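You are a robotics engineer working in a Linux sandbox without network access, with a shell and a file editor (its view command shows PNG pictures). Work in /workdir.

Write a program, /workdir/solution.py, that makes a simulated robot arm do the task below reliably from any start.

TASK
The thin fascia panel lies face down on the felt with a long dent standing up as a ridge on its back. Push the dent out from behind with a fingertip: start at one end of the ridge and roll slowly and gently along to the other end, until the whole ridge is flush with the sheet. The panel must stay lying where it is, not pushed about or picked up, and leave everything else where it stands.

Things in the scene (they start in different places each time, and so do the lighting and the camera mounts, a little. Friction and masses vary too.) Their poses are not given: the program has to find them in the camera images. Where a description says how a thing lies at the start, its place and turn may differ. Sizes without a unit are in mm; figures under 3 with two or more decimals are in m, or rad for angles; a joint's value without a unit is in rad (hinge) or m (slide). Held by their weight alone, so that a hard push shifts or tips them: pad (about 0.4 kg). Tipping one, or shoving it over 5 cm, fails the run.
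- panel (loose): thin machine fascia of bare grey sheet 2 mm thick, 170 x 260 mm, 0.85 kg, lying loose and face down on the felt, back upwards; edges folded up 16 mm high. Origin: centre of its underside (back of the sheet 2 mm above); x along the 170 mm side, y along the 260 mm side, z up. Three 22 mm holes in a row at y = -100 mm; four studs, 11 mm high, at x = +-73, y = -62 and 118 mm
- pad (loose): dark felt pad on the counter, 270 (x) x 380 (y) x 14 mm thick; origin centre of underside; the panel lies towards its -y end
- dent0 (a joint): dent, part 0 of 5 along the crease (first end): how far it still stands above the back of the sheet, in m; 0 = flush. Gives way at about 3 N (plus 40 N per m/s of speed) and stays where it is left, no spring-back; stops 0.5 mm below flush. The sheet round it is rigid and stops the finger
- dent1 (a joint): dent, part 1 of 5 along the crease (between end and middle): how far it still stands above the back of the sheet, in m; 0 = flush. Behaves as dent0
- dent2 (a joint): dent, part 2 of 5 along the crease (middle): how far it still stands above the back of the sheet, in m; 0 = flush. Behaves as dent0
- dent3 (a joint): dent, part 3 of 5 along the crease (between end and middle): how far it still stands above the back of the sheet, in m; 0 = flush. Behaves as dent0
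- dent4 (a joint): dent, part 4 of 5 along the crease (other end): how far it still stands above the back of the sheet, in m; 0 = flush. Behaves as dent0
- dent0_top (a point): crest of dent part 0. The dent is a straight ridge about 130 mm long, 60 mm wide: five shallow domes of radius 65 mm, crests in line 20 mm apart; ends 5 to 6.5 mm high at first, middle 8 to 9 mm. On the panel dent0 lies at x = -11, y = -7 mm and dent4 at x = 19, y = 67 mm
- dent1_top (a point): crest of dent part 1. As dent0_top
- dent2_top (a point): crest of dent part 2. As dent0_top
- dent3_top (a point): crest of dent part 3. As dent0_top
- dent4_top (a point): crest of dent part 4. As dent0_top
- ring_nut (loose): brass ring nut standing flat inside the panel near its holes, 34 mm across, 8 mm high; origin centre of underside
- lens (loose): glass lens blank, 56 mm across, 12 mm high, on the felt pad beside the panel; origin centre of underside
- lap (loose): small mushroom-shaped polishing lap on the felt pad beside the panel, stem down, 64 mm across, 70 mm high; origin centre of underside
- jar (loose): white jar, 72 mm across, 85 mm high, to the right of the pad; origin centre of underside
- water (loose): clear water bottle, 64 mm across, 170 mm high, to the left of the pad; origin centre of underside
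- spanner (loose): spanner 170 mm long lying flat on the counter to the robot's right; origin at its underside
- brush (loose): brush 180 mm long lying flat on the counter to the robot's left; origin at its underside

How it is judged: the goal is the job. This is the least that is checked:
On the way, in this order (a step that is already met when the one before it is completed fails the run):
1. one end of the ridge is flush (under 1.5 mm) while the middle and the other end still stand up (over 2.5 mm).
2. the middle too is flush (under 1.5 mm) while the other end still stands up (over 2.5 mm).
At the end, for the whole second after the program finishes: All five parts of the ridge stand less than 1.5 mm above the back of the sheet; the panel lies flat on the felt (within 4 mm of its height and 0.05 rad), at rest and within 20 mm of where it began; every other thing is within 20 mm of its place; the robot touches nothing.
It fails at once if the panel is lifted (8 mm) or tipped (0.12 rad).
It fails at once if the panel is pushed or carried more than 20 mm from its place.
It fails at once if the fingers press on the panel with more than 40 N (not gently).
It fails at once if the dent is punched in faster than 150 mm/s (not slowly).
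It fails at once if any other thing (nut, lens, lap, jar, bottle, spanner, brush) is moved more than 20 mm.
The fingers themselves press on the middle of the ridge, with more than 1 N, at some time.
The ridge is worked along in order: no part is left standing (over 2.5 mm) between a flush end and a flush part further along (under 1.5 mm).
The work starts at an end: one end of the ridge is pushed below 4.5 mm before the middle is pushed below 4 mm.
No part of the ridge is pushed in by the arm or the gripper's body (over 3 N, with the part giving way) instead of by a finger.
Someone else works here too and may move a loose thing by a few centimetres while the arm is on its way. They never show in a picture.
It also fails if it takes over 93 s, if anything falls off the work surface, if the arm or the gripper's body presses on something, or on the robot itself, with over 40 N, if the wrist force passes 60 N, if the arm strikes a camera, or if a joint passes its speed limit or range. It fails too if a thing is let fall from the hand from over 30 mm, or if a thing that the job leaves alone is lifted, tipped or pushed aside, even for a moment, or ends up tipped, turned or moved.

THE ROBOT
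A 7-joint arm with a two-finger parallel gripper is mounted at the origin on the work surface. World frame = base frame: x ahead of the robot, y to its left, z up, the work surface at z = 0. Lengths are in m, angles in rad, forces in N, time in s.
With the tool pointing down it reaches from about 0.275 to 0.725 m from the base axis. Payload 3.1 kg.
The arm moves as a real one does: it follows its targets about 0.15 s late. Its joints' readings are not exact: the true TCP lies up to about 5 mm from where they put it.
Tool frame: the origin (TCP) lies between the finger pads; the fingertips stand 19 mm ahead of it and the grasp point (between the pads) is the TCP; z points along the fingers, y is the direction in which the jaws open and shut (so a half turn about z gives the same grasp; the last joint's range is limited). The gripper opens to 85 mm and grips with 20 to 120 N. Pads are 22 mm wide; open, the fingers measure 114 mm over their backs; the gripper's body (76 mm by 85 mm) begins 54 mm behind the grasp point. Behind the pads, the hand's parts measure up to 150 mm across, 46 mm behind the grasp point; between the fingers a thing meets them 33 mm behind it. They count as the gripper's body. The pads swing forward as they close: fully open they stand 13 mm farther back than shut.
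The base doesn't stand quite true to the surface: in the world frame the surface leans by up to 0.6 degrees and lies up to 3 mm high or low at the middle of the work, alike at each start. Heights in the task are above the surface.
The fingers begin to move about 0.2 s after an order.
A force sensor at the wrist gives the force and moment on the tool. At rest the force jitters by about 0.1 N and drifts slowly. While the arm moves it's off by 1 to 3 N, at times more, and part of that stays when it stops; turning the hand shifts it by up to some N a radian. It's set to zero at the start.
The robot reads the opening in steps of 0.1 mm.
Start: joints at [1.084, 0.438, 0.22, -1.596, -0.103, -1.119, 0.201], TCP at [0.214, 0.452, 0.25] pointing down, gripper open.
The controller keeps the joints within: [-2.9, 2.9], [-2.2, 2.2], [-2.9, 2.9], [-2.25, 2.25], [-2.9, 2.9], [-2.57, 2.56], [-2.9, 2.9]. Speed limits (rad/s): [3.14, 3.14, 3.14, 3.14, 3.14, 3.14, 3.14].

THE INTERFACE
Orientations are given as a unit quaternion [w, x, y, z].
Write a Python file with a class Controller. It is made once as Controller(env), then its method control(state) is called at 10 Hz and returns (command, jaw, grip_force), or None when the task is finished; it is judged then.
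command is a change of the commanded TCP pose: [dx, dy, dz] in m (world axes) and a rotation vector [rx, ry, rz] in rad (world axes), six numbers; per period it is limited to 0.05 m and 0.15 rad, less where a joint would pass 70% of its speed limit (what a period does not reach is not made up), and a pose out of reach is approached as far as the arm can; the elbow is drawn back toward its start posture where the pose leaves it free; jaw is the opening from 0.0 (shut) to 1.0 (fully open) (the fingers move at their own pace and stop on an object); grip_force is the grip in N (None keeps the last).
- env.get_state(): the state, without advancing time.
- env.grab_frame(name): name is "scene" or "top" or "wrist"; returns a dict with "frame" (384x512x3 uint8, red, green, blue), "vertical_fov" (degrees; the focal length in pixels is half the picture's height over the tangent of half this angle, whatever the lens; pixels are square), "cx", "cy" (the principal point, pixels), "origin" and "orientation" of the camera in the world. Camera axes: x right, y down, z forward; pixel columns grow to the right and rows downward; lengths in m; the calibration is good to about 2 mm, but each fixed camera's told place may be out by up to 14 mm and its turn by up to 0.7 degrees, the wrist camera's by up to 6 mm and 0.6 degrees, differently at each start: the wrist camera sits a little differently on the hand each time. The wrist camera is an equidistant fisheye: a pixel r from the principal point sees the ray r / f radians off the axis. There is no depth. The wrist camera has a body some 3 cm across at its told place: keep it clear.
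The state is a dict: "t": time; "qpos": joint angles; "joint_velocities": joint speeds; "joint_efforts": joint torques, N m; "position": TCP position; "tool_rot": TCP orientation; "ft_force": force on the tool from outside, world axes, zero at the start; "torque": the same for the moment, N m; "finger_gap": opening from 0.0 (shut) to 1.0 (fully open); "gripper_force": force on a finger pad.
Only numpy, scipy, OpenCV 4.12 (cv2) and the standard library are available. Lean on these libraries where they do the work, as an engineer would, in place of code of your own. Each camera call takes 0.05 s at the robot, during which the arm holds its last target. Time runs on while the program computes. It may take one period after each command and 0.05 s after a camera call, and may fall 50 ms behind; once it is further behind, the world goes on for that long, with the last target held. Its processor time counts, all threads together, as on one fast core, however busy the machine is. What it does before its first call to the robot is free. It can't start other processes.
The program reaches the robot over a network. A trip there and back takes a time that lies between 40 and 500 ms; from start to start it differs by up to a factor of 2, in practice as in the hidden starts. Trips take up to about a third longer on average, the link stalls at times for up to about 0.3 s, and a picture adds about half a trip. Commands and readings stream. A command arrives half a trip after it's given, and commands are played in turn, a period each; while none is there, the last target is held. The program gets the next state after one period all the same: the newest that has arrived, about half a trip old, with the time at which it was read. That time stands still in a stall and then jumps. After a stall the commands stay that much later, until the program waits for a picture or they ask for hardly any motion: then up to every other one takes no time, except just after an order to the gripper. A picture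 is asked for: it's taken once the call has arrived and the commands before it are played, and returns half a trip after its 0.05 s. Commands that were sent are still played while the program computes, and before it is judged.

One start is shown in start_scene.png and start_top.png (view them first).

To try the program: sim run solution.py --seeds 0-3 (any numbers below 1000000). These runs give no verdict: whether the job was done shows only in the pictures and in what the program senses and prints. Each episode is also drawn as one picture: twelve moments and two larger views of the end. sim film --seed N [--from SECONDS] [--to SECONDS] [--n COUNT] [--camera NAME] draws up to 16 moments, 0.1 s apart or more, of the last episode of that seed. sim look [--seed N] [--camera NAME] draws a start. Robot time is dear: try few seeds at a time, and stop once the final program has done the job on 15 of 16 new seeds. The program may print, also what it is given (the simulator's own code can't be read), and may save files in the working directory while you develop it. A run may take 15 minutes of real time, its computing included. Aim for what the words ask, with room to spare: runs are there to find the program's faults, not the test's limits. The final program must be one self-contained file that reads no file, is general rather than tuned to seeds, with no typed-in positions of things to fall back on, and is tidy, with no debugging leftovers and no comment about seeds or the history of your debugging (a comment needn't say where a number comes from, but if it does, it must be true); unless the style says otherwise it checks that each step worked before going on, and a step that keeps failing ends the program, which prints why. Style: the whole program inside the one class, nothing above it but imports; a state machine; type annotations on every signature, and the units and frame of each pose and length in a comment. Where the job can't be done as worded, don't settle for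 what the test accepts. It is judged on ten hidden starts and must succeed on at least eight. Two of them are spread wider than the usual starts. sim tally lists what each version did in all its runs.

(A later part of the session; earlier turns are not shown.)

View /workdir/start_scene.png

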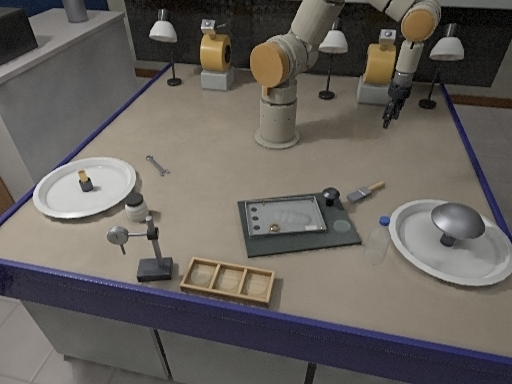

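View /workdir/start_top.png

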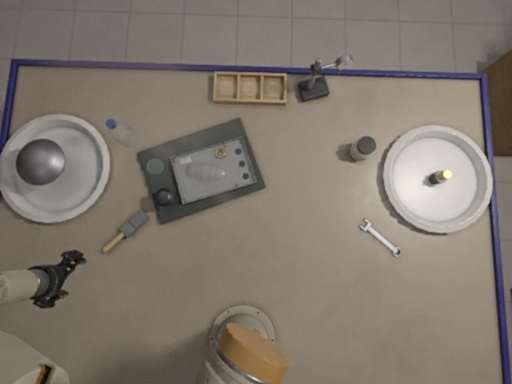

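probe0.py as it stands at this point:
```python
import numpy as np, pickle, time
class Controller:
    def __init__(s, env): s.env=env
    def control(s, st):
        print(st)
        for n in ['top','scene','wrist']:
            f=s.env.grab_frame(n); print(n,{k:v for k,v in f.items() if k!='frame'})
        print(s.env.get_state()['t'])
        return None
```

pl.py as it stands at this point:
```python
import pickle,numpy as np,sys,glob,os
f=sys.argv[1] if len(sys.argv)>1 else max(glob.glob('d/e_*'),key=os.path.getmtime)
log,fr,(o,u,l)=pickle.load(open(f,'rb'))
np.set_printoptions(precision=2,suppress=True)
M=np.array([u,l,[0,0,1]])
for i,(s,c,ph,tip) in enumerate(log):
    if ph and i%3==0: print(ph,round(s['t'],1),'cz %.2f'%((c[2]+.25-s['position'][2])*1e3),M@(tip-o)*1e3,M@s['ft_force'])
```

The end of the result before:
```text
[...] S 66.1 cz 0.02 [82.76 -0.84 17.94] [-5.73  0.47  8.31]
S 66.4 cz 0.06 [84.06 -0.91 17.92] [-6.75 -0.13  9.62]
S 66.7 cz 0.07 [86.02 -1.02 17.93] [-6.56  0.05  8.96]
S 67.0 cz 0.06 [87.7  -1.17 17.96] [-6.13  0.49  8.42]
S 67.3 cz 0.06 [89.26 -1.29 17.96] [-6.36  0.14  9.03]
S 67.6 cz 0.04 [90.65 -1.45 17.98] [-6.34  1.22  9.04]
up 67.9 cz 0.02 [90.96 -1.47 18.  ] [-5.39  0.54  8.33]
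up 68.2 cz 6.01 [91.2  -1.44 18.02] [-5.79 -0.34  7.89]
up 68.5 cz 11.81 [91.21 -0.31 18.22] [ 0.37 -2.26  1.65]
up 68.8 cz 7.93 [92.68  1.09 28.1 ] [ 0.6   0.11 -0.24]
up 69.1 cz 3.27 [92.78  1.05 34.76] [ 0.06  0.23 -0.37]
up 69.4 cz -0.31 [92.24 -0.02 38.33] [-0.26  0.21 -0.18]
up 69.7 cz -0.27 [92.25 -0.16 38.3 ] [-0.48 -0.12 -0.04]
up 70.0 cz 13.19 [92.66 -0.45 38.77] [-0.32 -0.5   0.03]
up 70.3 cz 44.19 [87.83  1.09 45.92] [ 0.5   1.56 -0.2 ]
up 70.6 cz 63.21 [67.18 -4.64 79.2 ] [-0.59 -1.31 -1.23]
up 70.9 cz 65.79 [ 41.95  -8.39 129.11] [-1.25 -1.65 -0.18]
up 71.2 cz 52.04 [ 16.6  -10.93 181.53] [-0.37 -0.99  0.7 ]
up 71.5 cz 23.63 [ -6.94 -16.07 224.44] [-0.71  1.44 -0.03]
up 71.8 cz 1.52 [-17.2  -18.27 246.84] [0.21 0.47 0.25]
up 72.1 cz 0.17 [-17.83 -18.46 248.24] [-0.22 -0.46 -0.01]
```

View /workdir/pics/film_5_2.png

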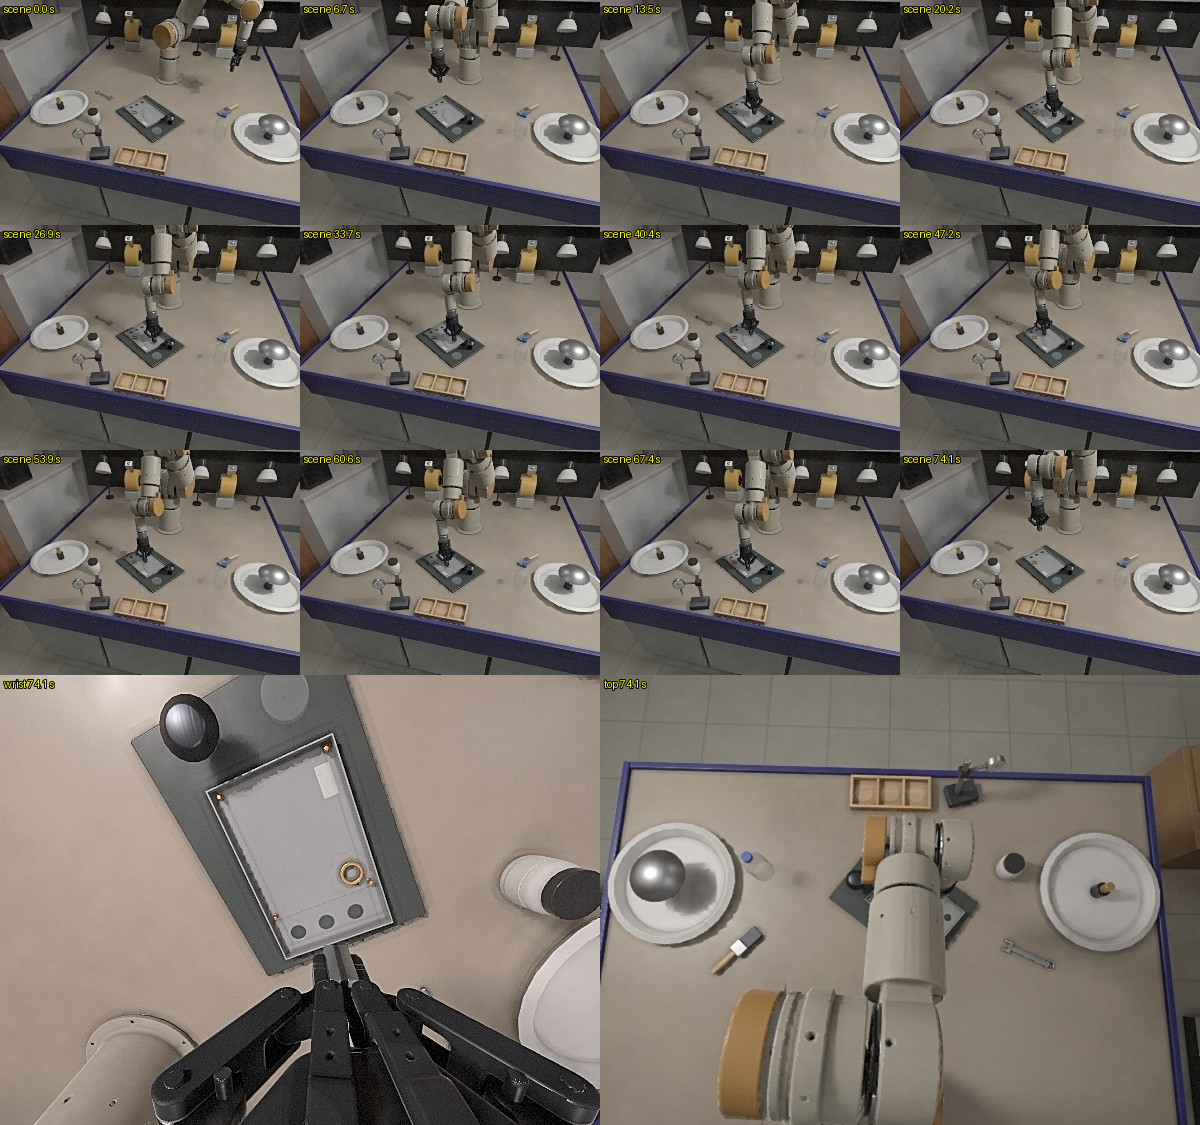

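```bash
cd /workdir; rm pics/look_*; for s in $(seq 10 33); do sim look --seed $s --camera top; done > l.txt; python3 -c "
import cv2,numpy as np,pickle,glob
im=[cv2.imread(l.split()[-1]) for l in open('l.txt')]
im=[cv2.resize(i[80:260,130:340],None,fx=1.5,fy=1.5,interpolation=cv2.INTER_CUBIC) for i in im]
cv2.imwrite('m.png',np.vstack([np.hstack(im[i:i+6]) for i in range(0,24,6)]))
log,fr,(o,u,l)=pickle.load(open(glob.glob('d/e_*')[0],'rb'))
print(np.degrees(np.arctan2(u[1],u[0])),o)
for n,f,s in fr: print(s['qpos'])
"
```

View /workdir/m.png

```text
28.353633801742514 [ 0.47717643 -0.08432162  0.        ]
[ 1.08428099  0.4452151   0.22053469 -1.59598785 -0.10171876 -1.11936843
  0.20129706]
[-0.14792096  0.46381781  0.08880679 -1.49937537 -0.04012617 -1.17497044
 -0.54008637]
[-0.10423003  0.67501921  0.15398064 -1.88369121  0.10373527 -0.3411406
 -0.58380173]
[-0.34147739  0.6658721   0.19565055 -2.00877116  0.21962303 -0.26634589
 -0.90373068]
[-0.22254287  0.41556005  0.17212907 -1.57228627 -0.07563006 -1.1576712
 -0.52888488]
```

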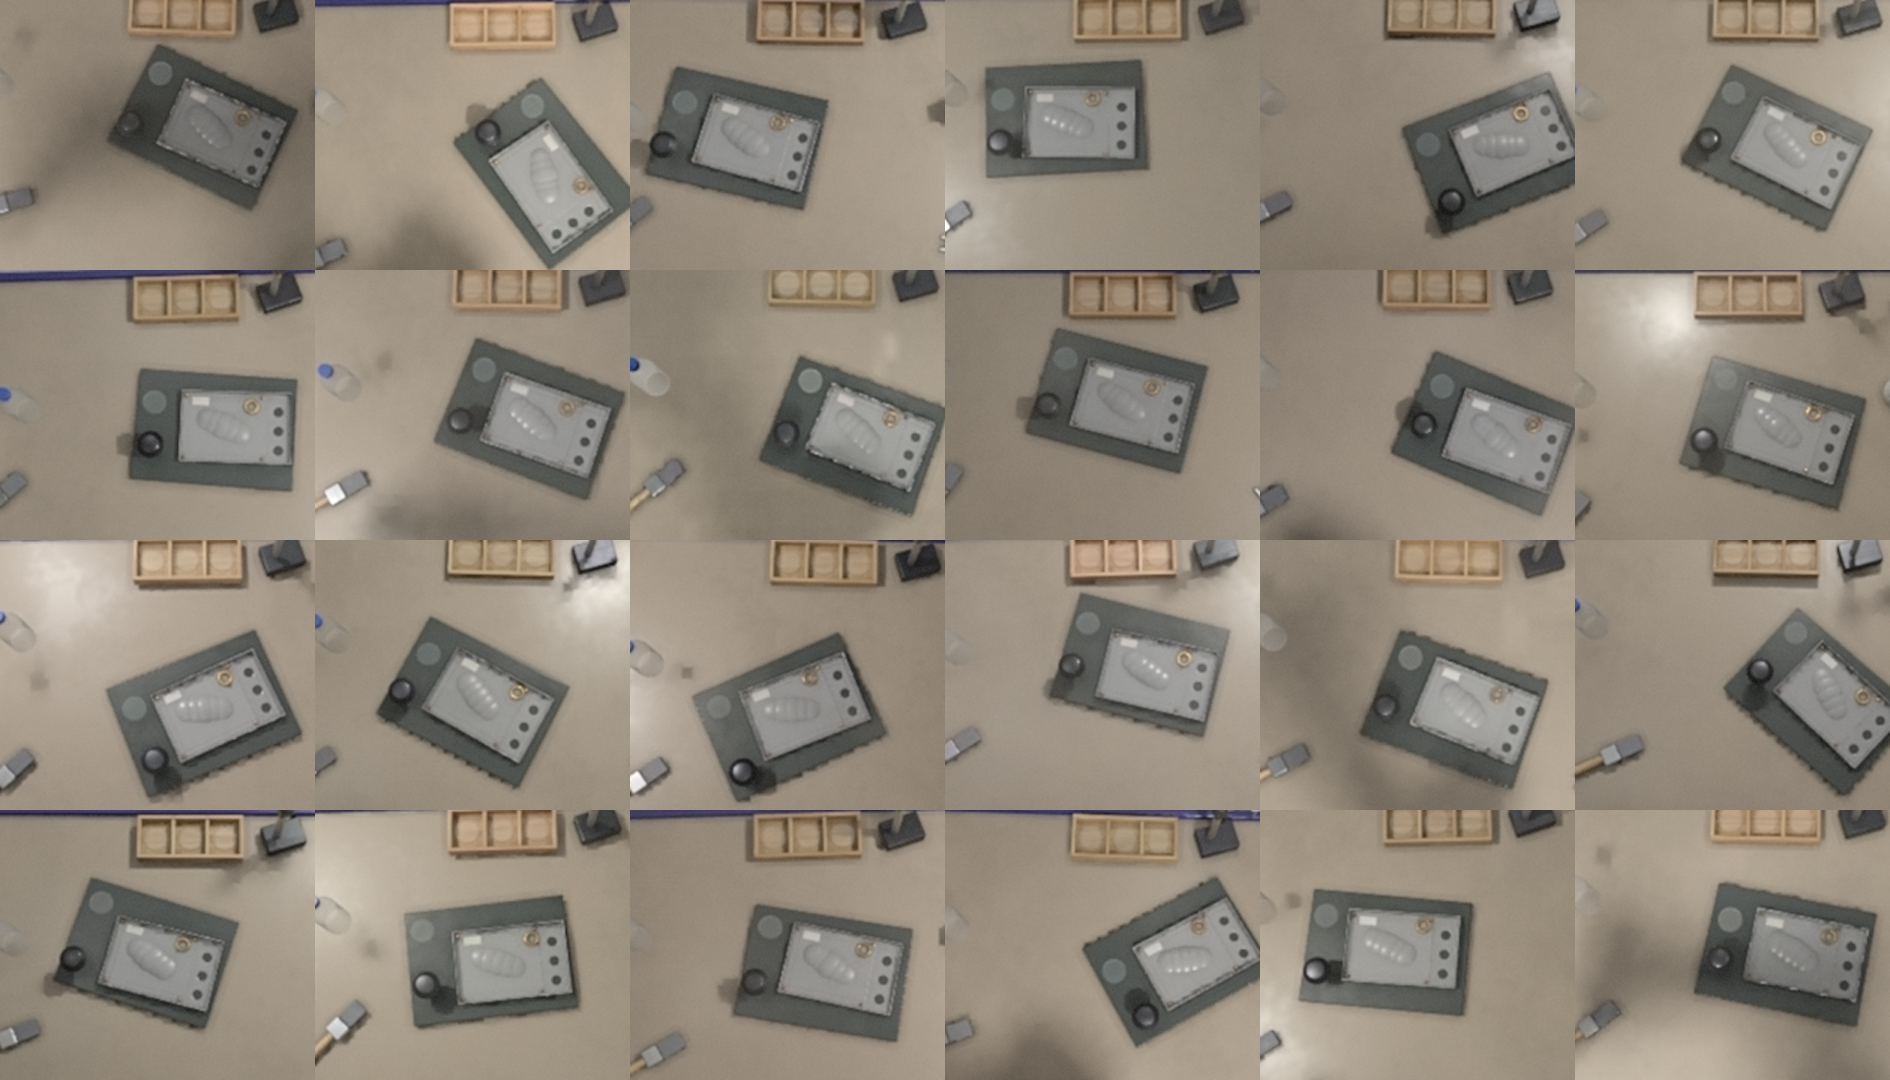

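```bash
cd /workdir; cat > solution.py <<'E'
from typing import Any, Generator, Optional

import cv2
import numpy as np
from scipy.optimize import least_squares
from scipy.spatial.transform import Rotation


class Controller:
    """Works the ridge out of the panel with one slow stroke of the shut fingertips.

    States: find -> survey -> gauge -> press -> stroke -> inspect -> done.
    Each state is a generator that yields one command per period and returns the name of the
    next state. A state whose check fails returns through _retry, which ends in give_up.

    Units are m, rad, N and s. Frames:
      world  the robot's base frame.
      panel  origin at the centre of the sheet's back, axes as the panel's own. A panel pose is
             [x, y, z, yaw] in the world.
      ridge  (along, left) from the crest of dent0; along points to dent4.
    """

    Steps = Generator[np.ndarray, None, Any]  # yields [dx, dy, dz, rx, ry, rz], m and rad, world
    Shot = dict[str, Any]                     # a camera frame with its calibration

    # The panel's shape, m, panel frame.
    HALF_SIZE = np.array([0.085, 0.130])
    RIM_RISE = 0.014
    HOLES = np.array([[-0.052, -0.100], [-0.006, -0.100], [0.040, -0.100]])
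    HOLE_RADIUS = 0.011
    FIRST_CREST = np.array([-0.011, -0.007, 0.0])
    RIDGE_YAW = float(np.arctan2(0.074, 0.030))  # rad, from the panel's x axis
    CRESTS = np.arange(5) * 0.020                # m, along the ridge
    SHEET_Z = 0.016                              # m, world: felt plus sheet, before it is gauged

    # The hand. It leans back so that the tip's face rides up the domes like a ski, which keeps
    # the drag on the panel low. "Tip" is the trailing edge of that face, its lowest part.
    TIP = np.array([-0.011, 0.0, 0.019])  # m, tool frame
    LEAN = float(np.radians(16))          # rad
    GRIP = 60.0                           # N
    HAND_OUTLINE = np.array([[50, 384], [240, 275], [250, 225], [345, 225], [355, 265],
                             [512, 320], [512, 384]])  # wrist picture, pixels (column, row)

    # The plan.
    WORKSPACE_CENTRE = np.array([0.5, 0.0])      # m, world: middle of the arm's reach
    WORKSPACE_REACH = 0.32                       # m, half the side of the square searched
    SURVEY_TIP = np.array([-0.010, -0.045, 0.235])  # m, panel frame
    GAUGE_SPOTS = np.array([[0.070, 0.046], [-0.010, 0.042], [-0.040, 0.003]])  # m, ridge: bare sheet
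    STROKE_FROM, STROKE_TO = -0.012, 0.092       # m, along the ridge
    HOVER = 0.030                                # m above the sheet: clear of the rim
    HOP = 0.012                                  # m above the sheet: clear of the ridge
    SKIM = 0.0003                                # m above the height at which the sheet gives TOUCH_FORCE
    FLUSH = 0.0009                               # m, most the tip may pass over a crest above that height

    PERIOD = 0.1                # s
    STROKE_SPEED = 0.006        # m/s
    TOUCH_SPEED = 0.0009        # m/s: the sheet is stiff and the readings are late
    TOUCH_FORCE = 4.5           # N, more than one dome gives way at
    EASE_FORCE = 10.0           # N, more than the domes under the tip give way at
    MAX_FORCE = 25.0            # N
    MAX_SHIFT = 0.004           # m, a panel further than this from its pose has moved
    MAX_RELIEF = 0.5            # share of the ridge's first contrast that may still show
    MAX_RETRIES = 2
    LAST_PRESS_TIME = 60.0      # s, a stroke begun later would not end in time
    LAST_TIME = 88.0            # s

    def __init__(self, env: Any) -> None:
        self.env = env
        self.state: dict[str, Any] = {}
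        self.fresh = True                        # whether self.state is newer than the one before
        self.home = np.zeros(3)                  # m, world: the tip at the start
        self.panel = np.zeros(4)                 # panel pose
        self.sheet: Optional[np.ndarray] = None  # tip z on the sheet = sheet @ [x, y, 1], m, world
        self.rest_force = np.zeros(3)            # N, world: the sensor's reading in free air
        self.relief = 0.0                        # contrast of the ridge before the work
        self.retries: dict[str, int] = {}
        self.reason = ""
        self.states = {"find": self._find, "survey": self._survey, "gauge": self._gauge,
                       "press": self._press, "stroke": self._stroke, "inspect": self._inspect,
                       "give_up": self._give_up}
        self.name = "find"
        self.steps = self.states[self.name]()

    def control(self, state: dict[str, Any]) -> Optional[tuple[np.ndarray, float, float]]:
        self.fresh = not self.state or state["t"] > self.state["t"]
        if not self.state:
            self.home = self._tip(state)
        self.state = state
        if state["t"] > self.LAST_TIME and self.name not in ("inspect", "give_up"):
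            self._enter(self._fail(f"out of time in {self.name}"))
        while self.name != "done":
            try:
                return next(self.steps), 0.0, self.GRIP
            except StopIteration as finished:
                self._enter(finished.value)
        return None

    def _enter(self, name: str) -> None:
        self.name = name
        if name != "done":
            self.steps = self.states[name]()

    def _retry(self, name: str, reason: str) -> str:
        """The state to try again from, or give_up once this reason has come up too often."""
        self.retries[reason] = self.retries.get(reason, 0) + 1
        if self.retries[reason] > self.MAX_RETRIES:
            return self._fail(reason)
        print(f"{reason}: back to {name}")
        return name

    def _fail(self, reason: str) -> str:
        self.reason = reason
        return "give_up"

    # ---- States ----

    def _find(self) -> Steps:
        """Finds the panel roughly from above, with the arm out of the view."""
        if np.linalg.norm(self._tip(self.state) - self.home) > 0.02:
            yield from self._move(self.home, self._tool(self.state))
        self.panel, score = self._search(self._picture("top"), self.WORKSPACE_CENTRE,
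                                         self.WORKSPACE_REACH, np.radians(np.arange(0, 360, 5)))
        if score < 0.55:
            return self._retry("find", "no panel in the top view")
        return "survey"

    def _survey(self) -> Steps:
        """Measures the panel's pose with the wrist camera."""
        shot = yield from self._look_down()
        if not self._locate(shot):
            return self._retry("find", "no panel in the wrist view")
        self.relief = max(self.relief, self._ridge_contrast(shot))
        return "gauge" if self.sheet is None else "press"

    def _gauge(self) -> Steps:
        """Feels the bare sheet at three spots round the ridge and lays a plane through them."""
        level = (self.panel[2] + self.SHEET_Z) / 2  # m, world: expected height of the sheet
        doubt = 0.008                               # m, how far off that may be
        if not (yield from self._hover(self.GAUGE_SPOTS[0], level)):
            return self._retry("survey", "the panel is not where it was seen")
        touches = []
        for spot in self.GAUGE_SPOTS:
            if touches:
                yield from self._move(self._on_ridge(spot, level + self.HOP), self._work_turn())
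            touch = yield from self._touch(level, doubt)
            yield from self._lift(self.HOP)
            if touch is None:
                return self._retry("survey", "the sheet was not felt at its height")
            touches.append(touch)
            level, doubt = touch[2], 0.003
        points = np.array(touches)
        sheet = np.linalg.solve(np.column_stack([points[:, :2], np.ones(3)]), points[:, 2])
        if np.linalg.norm(sheet[:2]) > 0.04:
            return self._retry("survey", "the sheet does not feel level")
        self.sheet = sheet
        return "press"

    def _press(self) -> Steps:
        """Pushes the tip down to the sheet at the ridge's first end."""
        if self.state["t"] > self.LAST_PRESS_TIME:
            return self._fail("no time left for a stroke")
        start = np.array([self.STROKE_FROM, 0.0])
        if not (yield from self._hover(start, self._sheet_z(self._on_ridge(start, 0.0)), self.HOP)):
            return self._retry("survey", "the panel is not where it was seen")
        yield from self._tare()
        for _ in range(150):
            gap = self._clearance() - self.SKIM
            if gap < 0.0002 or self._force()[2] > self.EASE_FORCE:
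                break
            yield self._glide(np.array([0.0, 0.0, -np.clip(0.7 * gap, 0.0004, 0.004)]))
        if self._clearance() > self.FLUSH:
            self.sheet = None
            return self._retry("survey", "the tip did not get down to the sheet")
        return "stroke"

    def _stroke(self) -> Steps:
        """Carries the tip along the ridge, skimming the sheet, to beyond the other end."""
        origin = self._on_ridge(np.zeros(2), 0.0)
        along = self._on_ridge(np.array([1.0, 0.0]), 0.0) - origin
        course = along + [0.0, 0.0, self.sheet[:2] @ along[:2]]
        track = []  # rows of (along in m, clearance in m, upward force in N)
        for step in range(int(1.5 * (self.STROKE_TO - self.STROKE_FROM) / self.STROKE_SPEED / self.PERIOD)):
            force = self._force()
            track.append(((self._tip(self.state) - origin) @ along, self._clearance(), force[2]))
            if track[-1][0] > self.STROKE_TO or np.linalg.norm(force) > self.MAX_FORCE:
                break
            rise = np.clip(0.5 * (self.SKIM - self._clearance()), -0.0003, 0.0003)  # m/s
            if force[2] > self.EASE_FORCE:
                rise = min(0.0001 * (force[2] - self.EASE_FORCE), 0.0006)
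            yield self._glide(course * self.STROKE_SPEED * min((step + 1) / 8, 1.0) + [0.0, 0.0, rise])
        yield from self._lift(self.HOVER)
        place, clearance, push = np.array(track).T
        if place[-1] < self.STROKE_TO:
            self.sheet = None
            return self._retry("survey", "the stroke was held up")
        if any(clearance[abs(place - crest) < 0.005].min(initial=1.0) > self.FLUSH for crest in self.CRESTS):
            return self._retry("survey", "the tip passed too high over a crest")
        if np.percentile(push, 90) < 1.5 and not self.retries:
            return self._retry("survey", "the ridge was not felt")
        return "inspect"

    def _inspect(self) -> Steps:
        """Looks whether the ridge is gone and the panel has stayed."""
        before = self.panel
        shot = yield from self._look_down()
        if not self._locate(shot):
            return self._retry("inspect", "the panel cannot be made out after the stroke")
        shift = self._distance(before, self.panel)
        relief = self._ridge_contrast(shot) / self.relief
        if shift > 2 * self.MAX_SHIFT:
            return self._fail(f"the panel slid {shift * 1000:.0f} mm")
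        if relief > self.MAX_RELIEF:
            return self._retry("press", "the ridge still shows")
        print(f"done: {relief:.0%} of the ridge's contrast is left, the panel moved {shift * 1000:.1f} mm")
        return "done"

    def _give_up(self) -> Steps:
        print(f"giving up: {self.reason}")
        yield from self._lift(self.HOVER)
        return "done"

    # ---- Motion ----

    def _glide(self, velocity: np.ndarray) -> np.ndarray:
        """One period at a velocity (m/s, world); stands still while no readings arrive."""
        return np.append(velocity * self.PERIOD * self.fresh, np.zeros(3))

    def _travel(self, change: np.ndarray) -> Steps:
        """Plays a change of TCP pose (m and rad, world) smoothly and waits until the arm rests."""
        seconds = max(np.linalg.norm(change[:3]) / 0.18, np.linalg.norm(change[3:]) / 0.5) + 0.5
        for share in np.diff(1 - np.cos(np.linspace(0, np.pi, int(seconds / self.PERIOD) + 1))) / 2:
            yield change * share
        for waited in range(20):
            if waited >= 5 and self.fresh and np.abs(self.state["joint_velocities"]).max() < 0.015:
                return
            yield np.zeros(6)

    def _move(self, tip: np.ndarray, turn: Rotation) -> Steps:
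        """Brings the tip to a point (m, world) with the tool so turned (world)."""
        shift = tip - turn.apply(self.TIP) - self.state["position"]
        yield from self._travel(np.append(shift, (turn * self._tool(self.state).inv()).as_rotvec()))

    def _lift(self, height: float) -> Steps:
        """Raises the hand straight up by a height in m."""
        yield from self._travel(np.array([0.0, 0.0, height, 0.0, 0.0, 0.0]))

    def _look_down(self) -> Steps:
        """Holds the wrist camera over the whole panel and returns its picture."""
        if self._tip(self.state)[2] < self.SHEET_Z + 0.8 * self.HOVER:
            yield from self._lift(self.HOVER)
        upright = Rotation.from_euler("ZX", [self.panel[3] + self.RIDGE_YAW, np.pi])
        yield from self._move(self._to_world(self.panel, self.SURVEY_TIP), upright)
        return self._picture("wrist")

    def _hover(self, spot: np.ndarray, level: float, height: float = HOVER) -> Steps:
        """Holds the tip a height (m) over a spot (m, ridge) of the sheet at z = level (m, world).

        Returns whether the hand got there and the panel still lies where it was surveyed.
        """
        if self._tip(self.state)[2] > level + 2 * self.HOVER:
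            height = self.HOVER
        goal = self._on_ridge(spot, level + height)
        yield from self._move(goal, self._work_turn())
        pose, rim_share, _ = self._fit(self._picture("wrist"), self.panel)
        return (np.linalg.norm(self._tip(self.state) - goal) < 0.006 and rim_share > 0.4
                and self._distance(pose, self.panel) < 2 * self.MAX_SHIFT)

    def _tare(self) -> Steps:
        readings = []
        for _ in range(3):
            yield np.zeros(6)
            readings.append(self.state["ft_force"])
        self.rest_force = np.mean(readings, axis=0)

    def _touch(self, level: float, doubt: float) -> Steps:
        """Lowers the tip onto the sheet, expected within doubt (m) of z = level (m, world).

        Returns the tip's place (m, world) at TOUCH_FORCE, or None if nothing was met there.
        """
        yield from self._tare()
        last_tip, last_push = self._tip(self.state), 0.0
        for _ in range(300):
            tip, push = self._tip(self.state), self._force()[2]
            if push > self.TOUCH_FORCE:
                share = (self.TOUCH_FORCE - last_push) / (push - last_push)
                return last_tip + share * (tip - last_tip) if tip[2] < level + doubt + 0.002 else None
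            if tip[2] < level - doubt:
                break
            last_tip, last_push = tip, push
            speed = np.clip(0.8 * (tip[2] - level - doubt + 0.001), self.TOUCH_SPEED, 0.015)
            yield self._glide(np.array([0.0, 0.0, -speed]))
        return None

    # ---- Geometry ----

    def _tool(self, state: dict[str, Any]) -> Rotation:
        return Rotation.from_quat(state["tool_rot"], scalar_first=True)

    def _tip(self, state: dict[str, Any]) -> np.ndarray:
        """The tip's place, m, world."""
        return state["position"] + self._tool(state).apply(self.TIP)

    def _force(self) -> np.ndarray:
        """The contact force on the tool, N, world."""
        return self.state["ft_force"] - self.rest_force

    def _work_turn(self) -> Rotation:
        """The tool's orientation (world): x along the ridge, leaning back."""
        return Rotation.from_euler("ZYX", [self.panel[3] + self.RIDGE_YAW, -self.LEAN, np.pi])

    def _to_world(self, panel: np.ndarray, points: np.ndarray) -> np.ndarray:
        """Points (m, panel frame, any leading shape) in the world, for a panel pose."""
        return points @ Rotation.from_euler("z", panel[3]).as_matrix().T + panel[:3]

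    def _ridge_to_panel(self, spots: np.ndarray) -> np.ndarray:
        """Spots (m, ridge frame, any leading shape) as points on the sheet (m, panel frame)."""
        return spots @ Rotation.from_euler("z", self.RIDGE_YAW).as_matrix().T[:2] + self.FIRST_CREST

    def _on_ridge(self, spot: np.ndarray, z: float) -> np.ndarray:
        """The point (m, world) at height z (m, world) over a spot (m, ridge frame)."""
        return np.append(self._to_world(self.panel, self._ridge_to_panel(spot))[:2], z)

    def _sheet_z(self, point: np.ndarray) -> float:
        """The gauged height of the sheet under a point, m, world."""
        return float(self.sheet @ [point[0], point[1], 1.0])

    def _clearance(self) -> float:
        """The tip's height above the gauged sheet, m."""
        tip = self._tip(self.state)
        return tip[2] - self._sheet_z(tip)

    def _distance(self, first: np.ndarray, second: np.ndarray) -> float:
        """How far apart (m, horizontally) two panel poses put the ridge's ends."""
        ends = self._ridge_to_panel(np.array([[self.CRESTS[0], 0.0], [self.CRESTS[-1], 0.0]]))
        gaps = self._to_world(first, ends) - self._to_world(second, ends)
        return float(np.linalg.norm(gaps[:, :2], axis=1).max())

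    # ---- Vision ----

    def _picture(self, camera: str) -> Shot:
        """A frame with its log brightness added as "shade"; NaN where the hand hides the view."""
        shot = dict(self.env.grab_frame(camera), fisheye=camera == "wrist")
        grey = cv2.cvtColor(shot["frame"], cv2.COLOR_RGB2GRAY).astype(np.float32)
        shot["shade"] = cv2.GaussianBlur(np.log(grey + 20.0), (0, 0), 0.7)
        if shot["fisheye"]:
            cv2.fillPoly(shot["shade"], [self.HAND_OUTLINE], np.nan)
        return shot

    def _sample(self, shot: Shot, points: np.ndarray) -> np.ndarray:
        """The shade at a grid of points (m, world); NaN where they are out of sight."""
        turn = Rotation.from_quat(shot["orientation"], scalar_first=True)
        ray = (points - shot["origin"]) @ turn.as_matrix()
        focal = shot["shade"].shape[0] / 2 / np.tan(np.radians(shot["vertical_fov"]) / 2)
        off_axis = np.hypot(ray[..., 0], ray[..., 1]) + 1e-9
        gain = np.arctan2(off_axis, ray[..., 2]) / off_axis if shot["fisheye"] else 1 / ray[..., 2]
        columns = (shot["cx"] + focal * gain * ray[..., 0]).astype(np.float32)
        rows = (shot["cy"] + focal * gain * ray[..., 1]).astype(np.float32)
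        return cv2.remap(shot["shade"], columns, rows, cv2.INTER_LINEAR, borderValue=np.nan)

    def _search(self, shot: Shot, centre: np.ndarray, reach: float,
                yaws: np.ndarray) -> tuple[np.ndarray, float]:
        """Matches a light panel with dark holes and a dark surround to a plan view of the shot.

        Tries the yaws (rad) within reach (m) of centre (m, world x and y); returns the best
        panel pose and its correlation.
        """
        cell, half = 0.004, 44  # m per cell; cells from the template's middle to its side
        span = np.arange(-round(reach / cell) - half, round(reach / cell) + half + 1) * cell
        x, y = np.meshgrid(centre[0] + span, centre[1] + span)
        plan = self._sample(shot, np.dstack([x, y, np.full_like(x, self.SHEET_Z + self.RIM_RISE / 2)]))
        plan = np.nan_to_num(plan - np.nanmedian(plan))
        u, v = np.meshgrid(*[np.arange(-half, half + 1) * cell] * 2)
        pose, best = np.zeros(4), -1.0
        for yaw in yaws:
            px, py = u * np.cos(yaw) + v * np.sin(yaw), v * np.cos(yaw) - u * np.sin(yaw)
            outside = np.maximum(abs(px) - self.HALF_SIZE[0], abs(py) - self.HALF_SIZE[1])
            model = (outside < 0).astype(np.float32)
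            for hole in self.HOLES:
                model[np.hypot(px - hole[0], py - hole[1]) < self.HOLE_RADIUS] = 0.0
            match = cv2.matchTemplate(plan, model, cv2.TM_CCOEFF_NORMED,
                                      mask=(outside < 0.015).astype(np.float32))
            _, score, _, (column, row) = cv2.minMaxLoc(np.where(abs(match) <= 1, match, 0))
            if score > best:
                pose, best = np.array([x[0, column + half], y[row + half, 0], self.SHEET_Z, yaw]), score
        return pose, best

    def _edge_model(self) -> tuple[np.ndarray, np.ndarray, np.ndarray]:
        """Points (m, panel frame) on the panel's edges, their normals to the light side, and
        their kind: 0 for the long rims, 1 for the short rims, 2 for the holes."""
        rows = []
        for axis in (0, 1):
            for side in (-1, 1):
                limit = self.HALF_SIZE[1 - axis] - 0.007
                for offset in np.arange(-limit, limit, 0.007):
                    point, normal = np.array([offset, offset, self.RIM_RISE]), np.zeros(3)
                    point[axis], normal[axis] = side * self.HALF_SIZE[axis], -side
                    rows.append((point, normal, axis))
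        for hole in self.HOLES:
            for angle in np.arange(16) * np.pi / 8:
                normal = np.array([np.cos(angle), np.sin(angle), 0.0])
                rows.append((np.append(hole, 0.0) + self.HOLE_RADIUS * normal, normal, 2))
        points, normals, kinds = map(np.array, zip(*rows))
        return points, normals, kinds

    def _fit(self, shot: Shot, panel: np.ndarray) -> tuple[np.ndarray, float, float]:
        """Refines a panel pose on the edges in the shot.

        Returns the pose and the shares of the visible rim and hole edges that agree with it.
        """
        points, normals, kinds = self._edge_model()
        eye = shot["origin"]

        def misfit(pose: np.ndarray) -> np.ndarray:
            """Distance (m) of each seen edge from the model's, at the model's height."""
            model = self._to_world(pose, points)
            hits = eye + rays * ((model[:, 2] - eye[2]) / rays[:, 2])[:, None]
            return np.sum((hits - model) * Rotation.from_euler("z", pose[3]).apply(normals), axis=1)

        for window in (0.008, 0.005, 0.003):  # m to either side of the model's edge
            offsets = np.arange(-window, window + 1e-6, 0.00025)
            profiles = points[:, None] + offsets[None, :, None] * normals[:, None]
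            shade = self._sample(shot, self._to_world(panel, profiles))
            seen = np.isfinite(shade).all(axis=1)
            rise = np.nan_to_num(shade[:, 6:] - shade[:, :-6])
            found = seen & (rise.max(axis=1) > 0.08)
            if found.sum() < 20:
                return panel, 0.0, 0.0
            rays = self._to_world(panel, points + offsets[3 + rise.argmax(axis=1), None] * normals) - eye
            panel = least_squares(lambda pose: misfit(pose)[found], panel, loss="cauchy",
                                  f_scale=window / 5, x_scale=[1, 1, 3, 10], max_nfev=15).x
        agrees = found & (abs(misfit(panel)) < 0.0015)
        shares = [agrees[kinds == kind].sum() / max(seen[kinds == kind].sum(), 1) for kind in range(3)]
        return panel, min(shares[:2]), shares[2]

    def _locate(self, shot: Shot) -> bool:
        """Updates the panel's pose from a wrist picture of all of it; False if it is not there."""
        rough, _ = self._search(shot, self.panel[:2], 0.08, self.panel[3] + np.radians(np.arange(-30, 31, 2)))
        fits = [self._fit(shot, rough + [0.0, 0.0, 0.0, turn]) for turn in (0.0, np.pi)]
        pose, rim_share, hole_share = max(fits, key=lambda fit: fit[1] + fit[2])
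        if rim_share < 0.5 or hole_share < 0.5 or abs(pose[2] - self.SHEET_Z) > 0.015:
            return False
        self.panel = pose
        return True

    def _ridge_contrast(self, shot: Shot) -> float:
        """How strongly the creases and flanks of the ridge show: spread of the band-passed shade."""
        spots = np.dstack(np.meshgrid(np.arange(-0.020, 0.100, 0.001), np.arange(-0.024, 0.024, 0.001)))
        shade = self._sample(shot, self._to_world(self.panel, self._ridge_to_panel(spots)))
        shade = np.nan_to_num(shade - np.nanmedian(shade))
        return float(np.std(cv2.GaussianBlur(shade, (0, 0), 1.5) - cv2.GaussianBlur(shade, (0, 0), 5.0)))
E
cat > mkdev.py <<'E'
import sys
src=open('solution.py').read().replace('class Controller:','class Base:')
src+='''
import pickle
PUSH=%s
class Controller(Base):
    def __init__(s,env):
        super().__init__(env); s.log=[]; s.fr=[]; s.pushed=False; s.states['push']=s._push
    def _enter(s,name):
        print('%%.1f'%%s.state['t'],name,end=' | ')
        if name=='done' and not s.pushed: s.pushed=True; name='push'
        super()._enter(name)
    def _picture(s,c):
        f=super()._picture(c); s.fr.append((c,f,s.state,s.name,s.panel.copy())); return f
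    def _fit(s,shot,p):
        r=super()._fit(shot,p); print('fit',s.name,np.round(r[0]*[1e3,1e3,1e3,57.3],1),'%%.2f %%.2f'%%r[1:]); return r
    def _search(s,*a):
        r=super()._search(*a); print('search',np.round(r[0]*[1e3,1e3,1e3,57.3],1),'%%.2f'%%r[1]); return r
    def _ridge_contrast(s,shot):
        r=super()._ridge_contrast(shot); print('contrast %%.4f'%%r); return r
    def _touch(s,l,d):
        r=yield from super()._touch(l,d); print('touch',l,r); return r
    def _push(s):
        if PUSH and s.sheet is not None:
            s.LAST_TIME=200
            p=s._to_world(s.panel,np.array([-.06,0,0])); z=s._sheet_z(p); p[2]=z+.03
            yield from s._move(p,Rotation.from_euler('ZX',[s.panel[3]+np.pi/2,np.pi])); s._picture('wrist')
            yield from s._lift(-.024); yield from s._tare()
            d=-np.array([np.cos(s.panel[3]),np.sin(s.panel[3]),0]); F=[]
            for i in range(60):
                yield s._glide(d*.005); F.append(-s._force()@d)
                if np.linalg.norm(s._force())>25: break
            print('push',np.round(F[::3],1))
        return 'done'
    def control(s,st):
        r=super().control(st)
        s.log.append((st,s.name,s._tip(st),s._force(),s._clearance() if s.sheet is not None else np.nan,s.panel.copy()))
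        if r is None:
            i=int(s.fr[0][1]['origin'][0]*1e6); print('id',i)
            for n in ('gauge','press','stroke'):
                F=np.array([l[3] for l in s.log if l[1]==n]+[np.zeros(3)]); print(n,'Fz %%.1f Fh %%.1f'%%(F[:,2].max(),np.hypot(F[:,0],F[:,1]).max()),end='; ')
            pickle.dump((s.log,s.fr),open(f'/workdir/d/s_{i}.pkl','wb'))
        return r
'''%(len(sys.argv)>1)
open('dev.py','w').write(src)
E
python3 mkdev.py push; sim run dev.py --seeds 10-12
```

```text
seed 10: stopped at 93.01 s: out of time (93.01 s, 0.57 s of it while the program computed)
  peaks (forces smoothed over 0.04 s; joint_speed as a share of its limit): {'wrist_N': 27.68, 'joint_speed': 0.22}
  printed:
    search [ 564. -100.   16.  335.] 0.85
    0.0 survey | search [ 560. -100.   16.  339.] 0.60
    fit survey [ 559.4 -102.5   18.   338. ] 1.00 0.93
    fit survey [ 559.4 -102.6   18.2  518.1] 1.00 0.00
    contrast 0.0225
    6.9 gauge | fit gauge [ 561.3 -102.9   15.9  338.1] 1.00 0.00
    touch 0.016983137432520425 [ 0.56268092 -0.02262217  0.01800346]
    touch 0.018003456975900754 [ 0.50989441 -0.08265148  0.01766607]
    touch 0.017666070293965046 [ 0.51642069 -0.13125049  0.01804285]
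    38.2 press | fit press [ 560.9 -103.8   15.6  338.2] 1.00 0.00
    45.0 stroke | the stroke was held up: back to survey
    48.2 survey | search [563.4 -98.5  16.  338. ] 0.60
    fit survey [ 559.3 -102.9   17.8  338.1] 0.96 0.98
    fit survey [ 559.3 -103.1   18.   518.1] 1.00 0.00
    contrast 0.0193
    51.0 gauge | fit gauge [ 561.4 -102.9   15.9  338.2] 1.00 0.00
    touch 0.01689784723705337 [ 0.56112228 -0.02293383  0.01797264]
    touch 0.017972635748628507 [ 0.50942253 -0.082995    0.01764594]
    touch 0.017645942128605915 [ 0.51616183 -0.13148894  0.01800481]
    82.4 press | 82.4 give_up | giving up: no time left for a stroke
    83.5 done | 
seed 11: ran (90.84 s, 0.53 s of it while the program computed)
  peaks (forces smoothed over 0.04 s; joint_speed as a share of its limit): {'wrist_N': 32.84, 'joint_speed': 0.28}
  printed:
    search [ 444. -108.   16.  305.] 0.90
    0.0 survey | search [ 460. -116.   16.  305.] 0.63
    fit survey [ 456.3 -115.7   18.2  304.1] 1.00 0.92
    fit survey [ 456.2 -115.7   18.2  484.1] 1.00 0.00
    contrast 0.0168
    6.5 gauge | fit gauge [ 457.  -113.1   16.7  304. ] 1.00 0.00
    touch 0.017082892382643357 [ 0.50338861 -0.05091972  0.01754703]
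    touch 0.017547031098079688 [ 0.42584612 -0.07182677  0.01668193]
    touch 0.016681926376344598 [ 0.40476169 -0.11570467  0.01666888]
    40.7 press | fit press [ 456.8 -114.3   15.6  304. ] 1.00 0.00
    47.4 stroke | the stroke was held up: back to survey
    50.0 survey | search [ 460.3 -115.7   16.   304.1] 0.62
    fit survey [ 456.2 -115.7   18.3  304.1] 1.00 0.82
    fit survey [ 456.2 -115.7   18.1  484.1] 1.00 0.00
    contrast 0.0168
    53.6 gauge | fit gauge [ 457.  -113.1   16.7  303.9] 1.00 0.00
    touch 0.017148441944129594 [ 0.50378469 -0.0510509   0.01756016]
    touch 0.017560157615003225 [ 0.42578348 -0.07165436  0.01669001]
    88.0 give_up | giving up: out of time in gauge
    89.2 done | 89.2 done | id 275091
    gauge Fz 12.0 Fh 3.9; press Fz 3.0 Fh 1.0; stroke Fz 28.8 Fh 14.6; 
seed 12: ran (90.92 s, 0.81 s of it while the program computed)
  peaks (forces smoothed over 0.04 s; joint_speed as a share of its limit): {'wrist_N': 34.27, 'joint_speed': 0.25}
  printed:
    search [556. 132.  16. 345.] 0.88
    0.0 survey | search [556. 128.  16. 345.] 0.66
    fit survey [558.8 124.3  23.4 344.7] 0.88 1.00
    fit survey [558.8 124.3  23.3 524.7] 0.88 0.00
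    contrast 0.0161
    6.1 gauge | fit gauge [558.9 123.5  22.4 344.8] 1.00 0.00
    touch 0.019688948024990043 [0.55302497 0.20425204 0.01702821]
    touch 0.017028212826060565 [0.50717558 0.13854106 0.01668761]
    touch 0.016687608185329404 [0.51960085 0.09044249 0.0169891 ]
    41.8 press | fit press [559.3 122.6  22.3 344.8] 1.00 0.00
    48.5 stroke | the stroke was held up: back to survey
    51.2 survey | search [554.8 128.3  16.  344.7] 0.65
    fit survey [558.9 124.3  23.1 344.7] 1.00 1.00
    fit survey [558.8 124.1  23.3 524.7] 0.92 0.00
    contrast 0.0156
    54.7 gauge | fit gauge [558.8 123.6  22.5 344.7] 1.00 0.00
    touch 0.019550197129100347 [0.55262843 0.20408451 0.01703048]
    touch 0.017030481662016365 [0.50716055 0.13854068 0.0166826 ]
    88.0 give_up | giving up: out of time in gauge
    89.3 done | 89.3 done | id 287993
    gauge Fz 10.7 Fh 3.6; press Fz 6.4 Fh 2.1; stroke Fz 30.7 Fh 17.3; 
seed 10 drawn, picture: /workdir/pics/film_8_10.png
seed 11 drawn, picture: /workdir/pics/film_8_11.png
seed 12 drawn, picture: /workdir/pics/film_8_12.png
3 run
```

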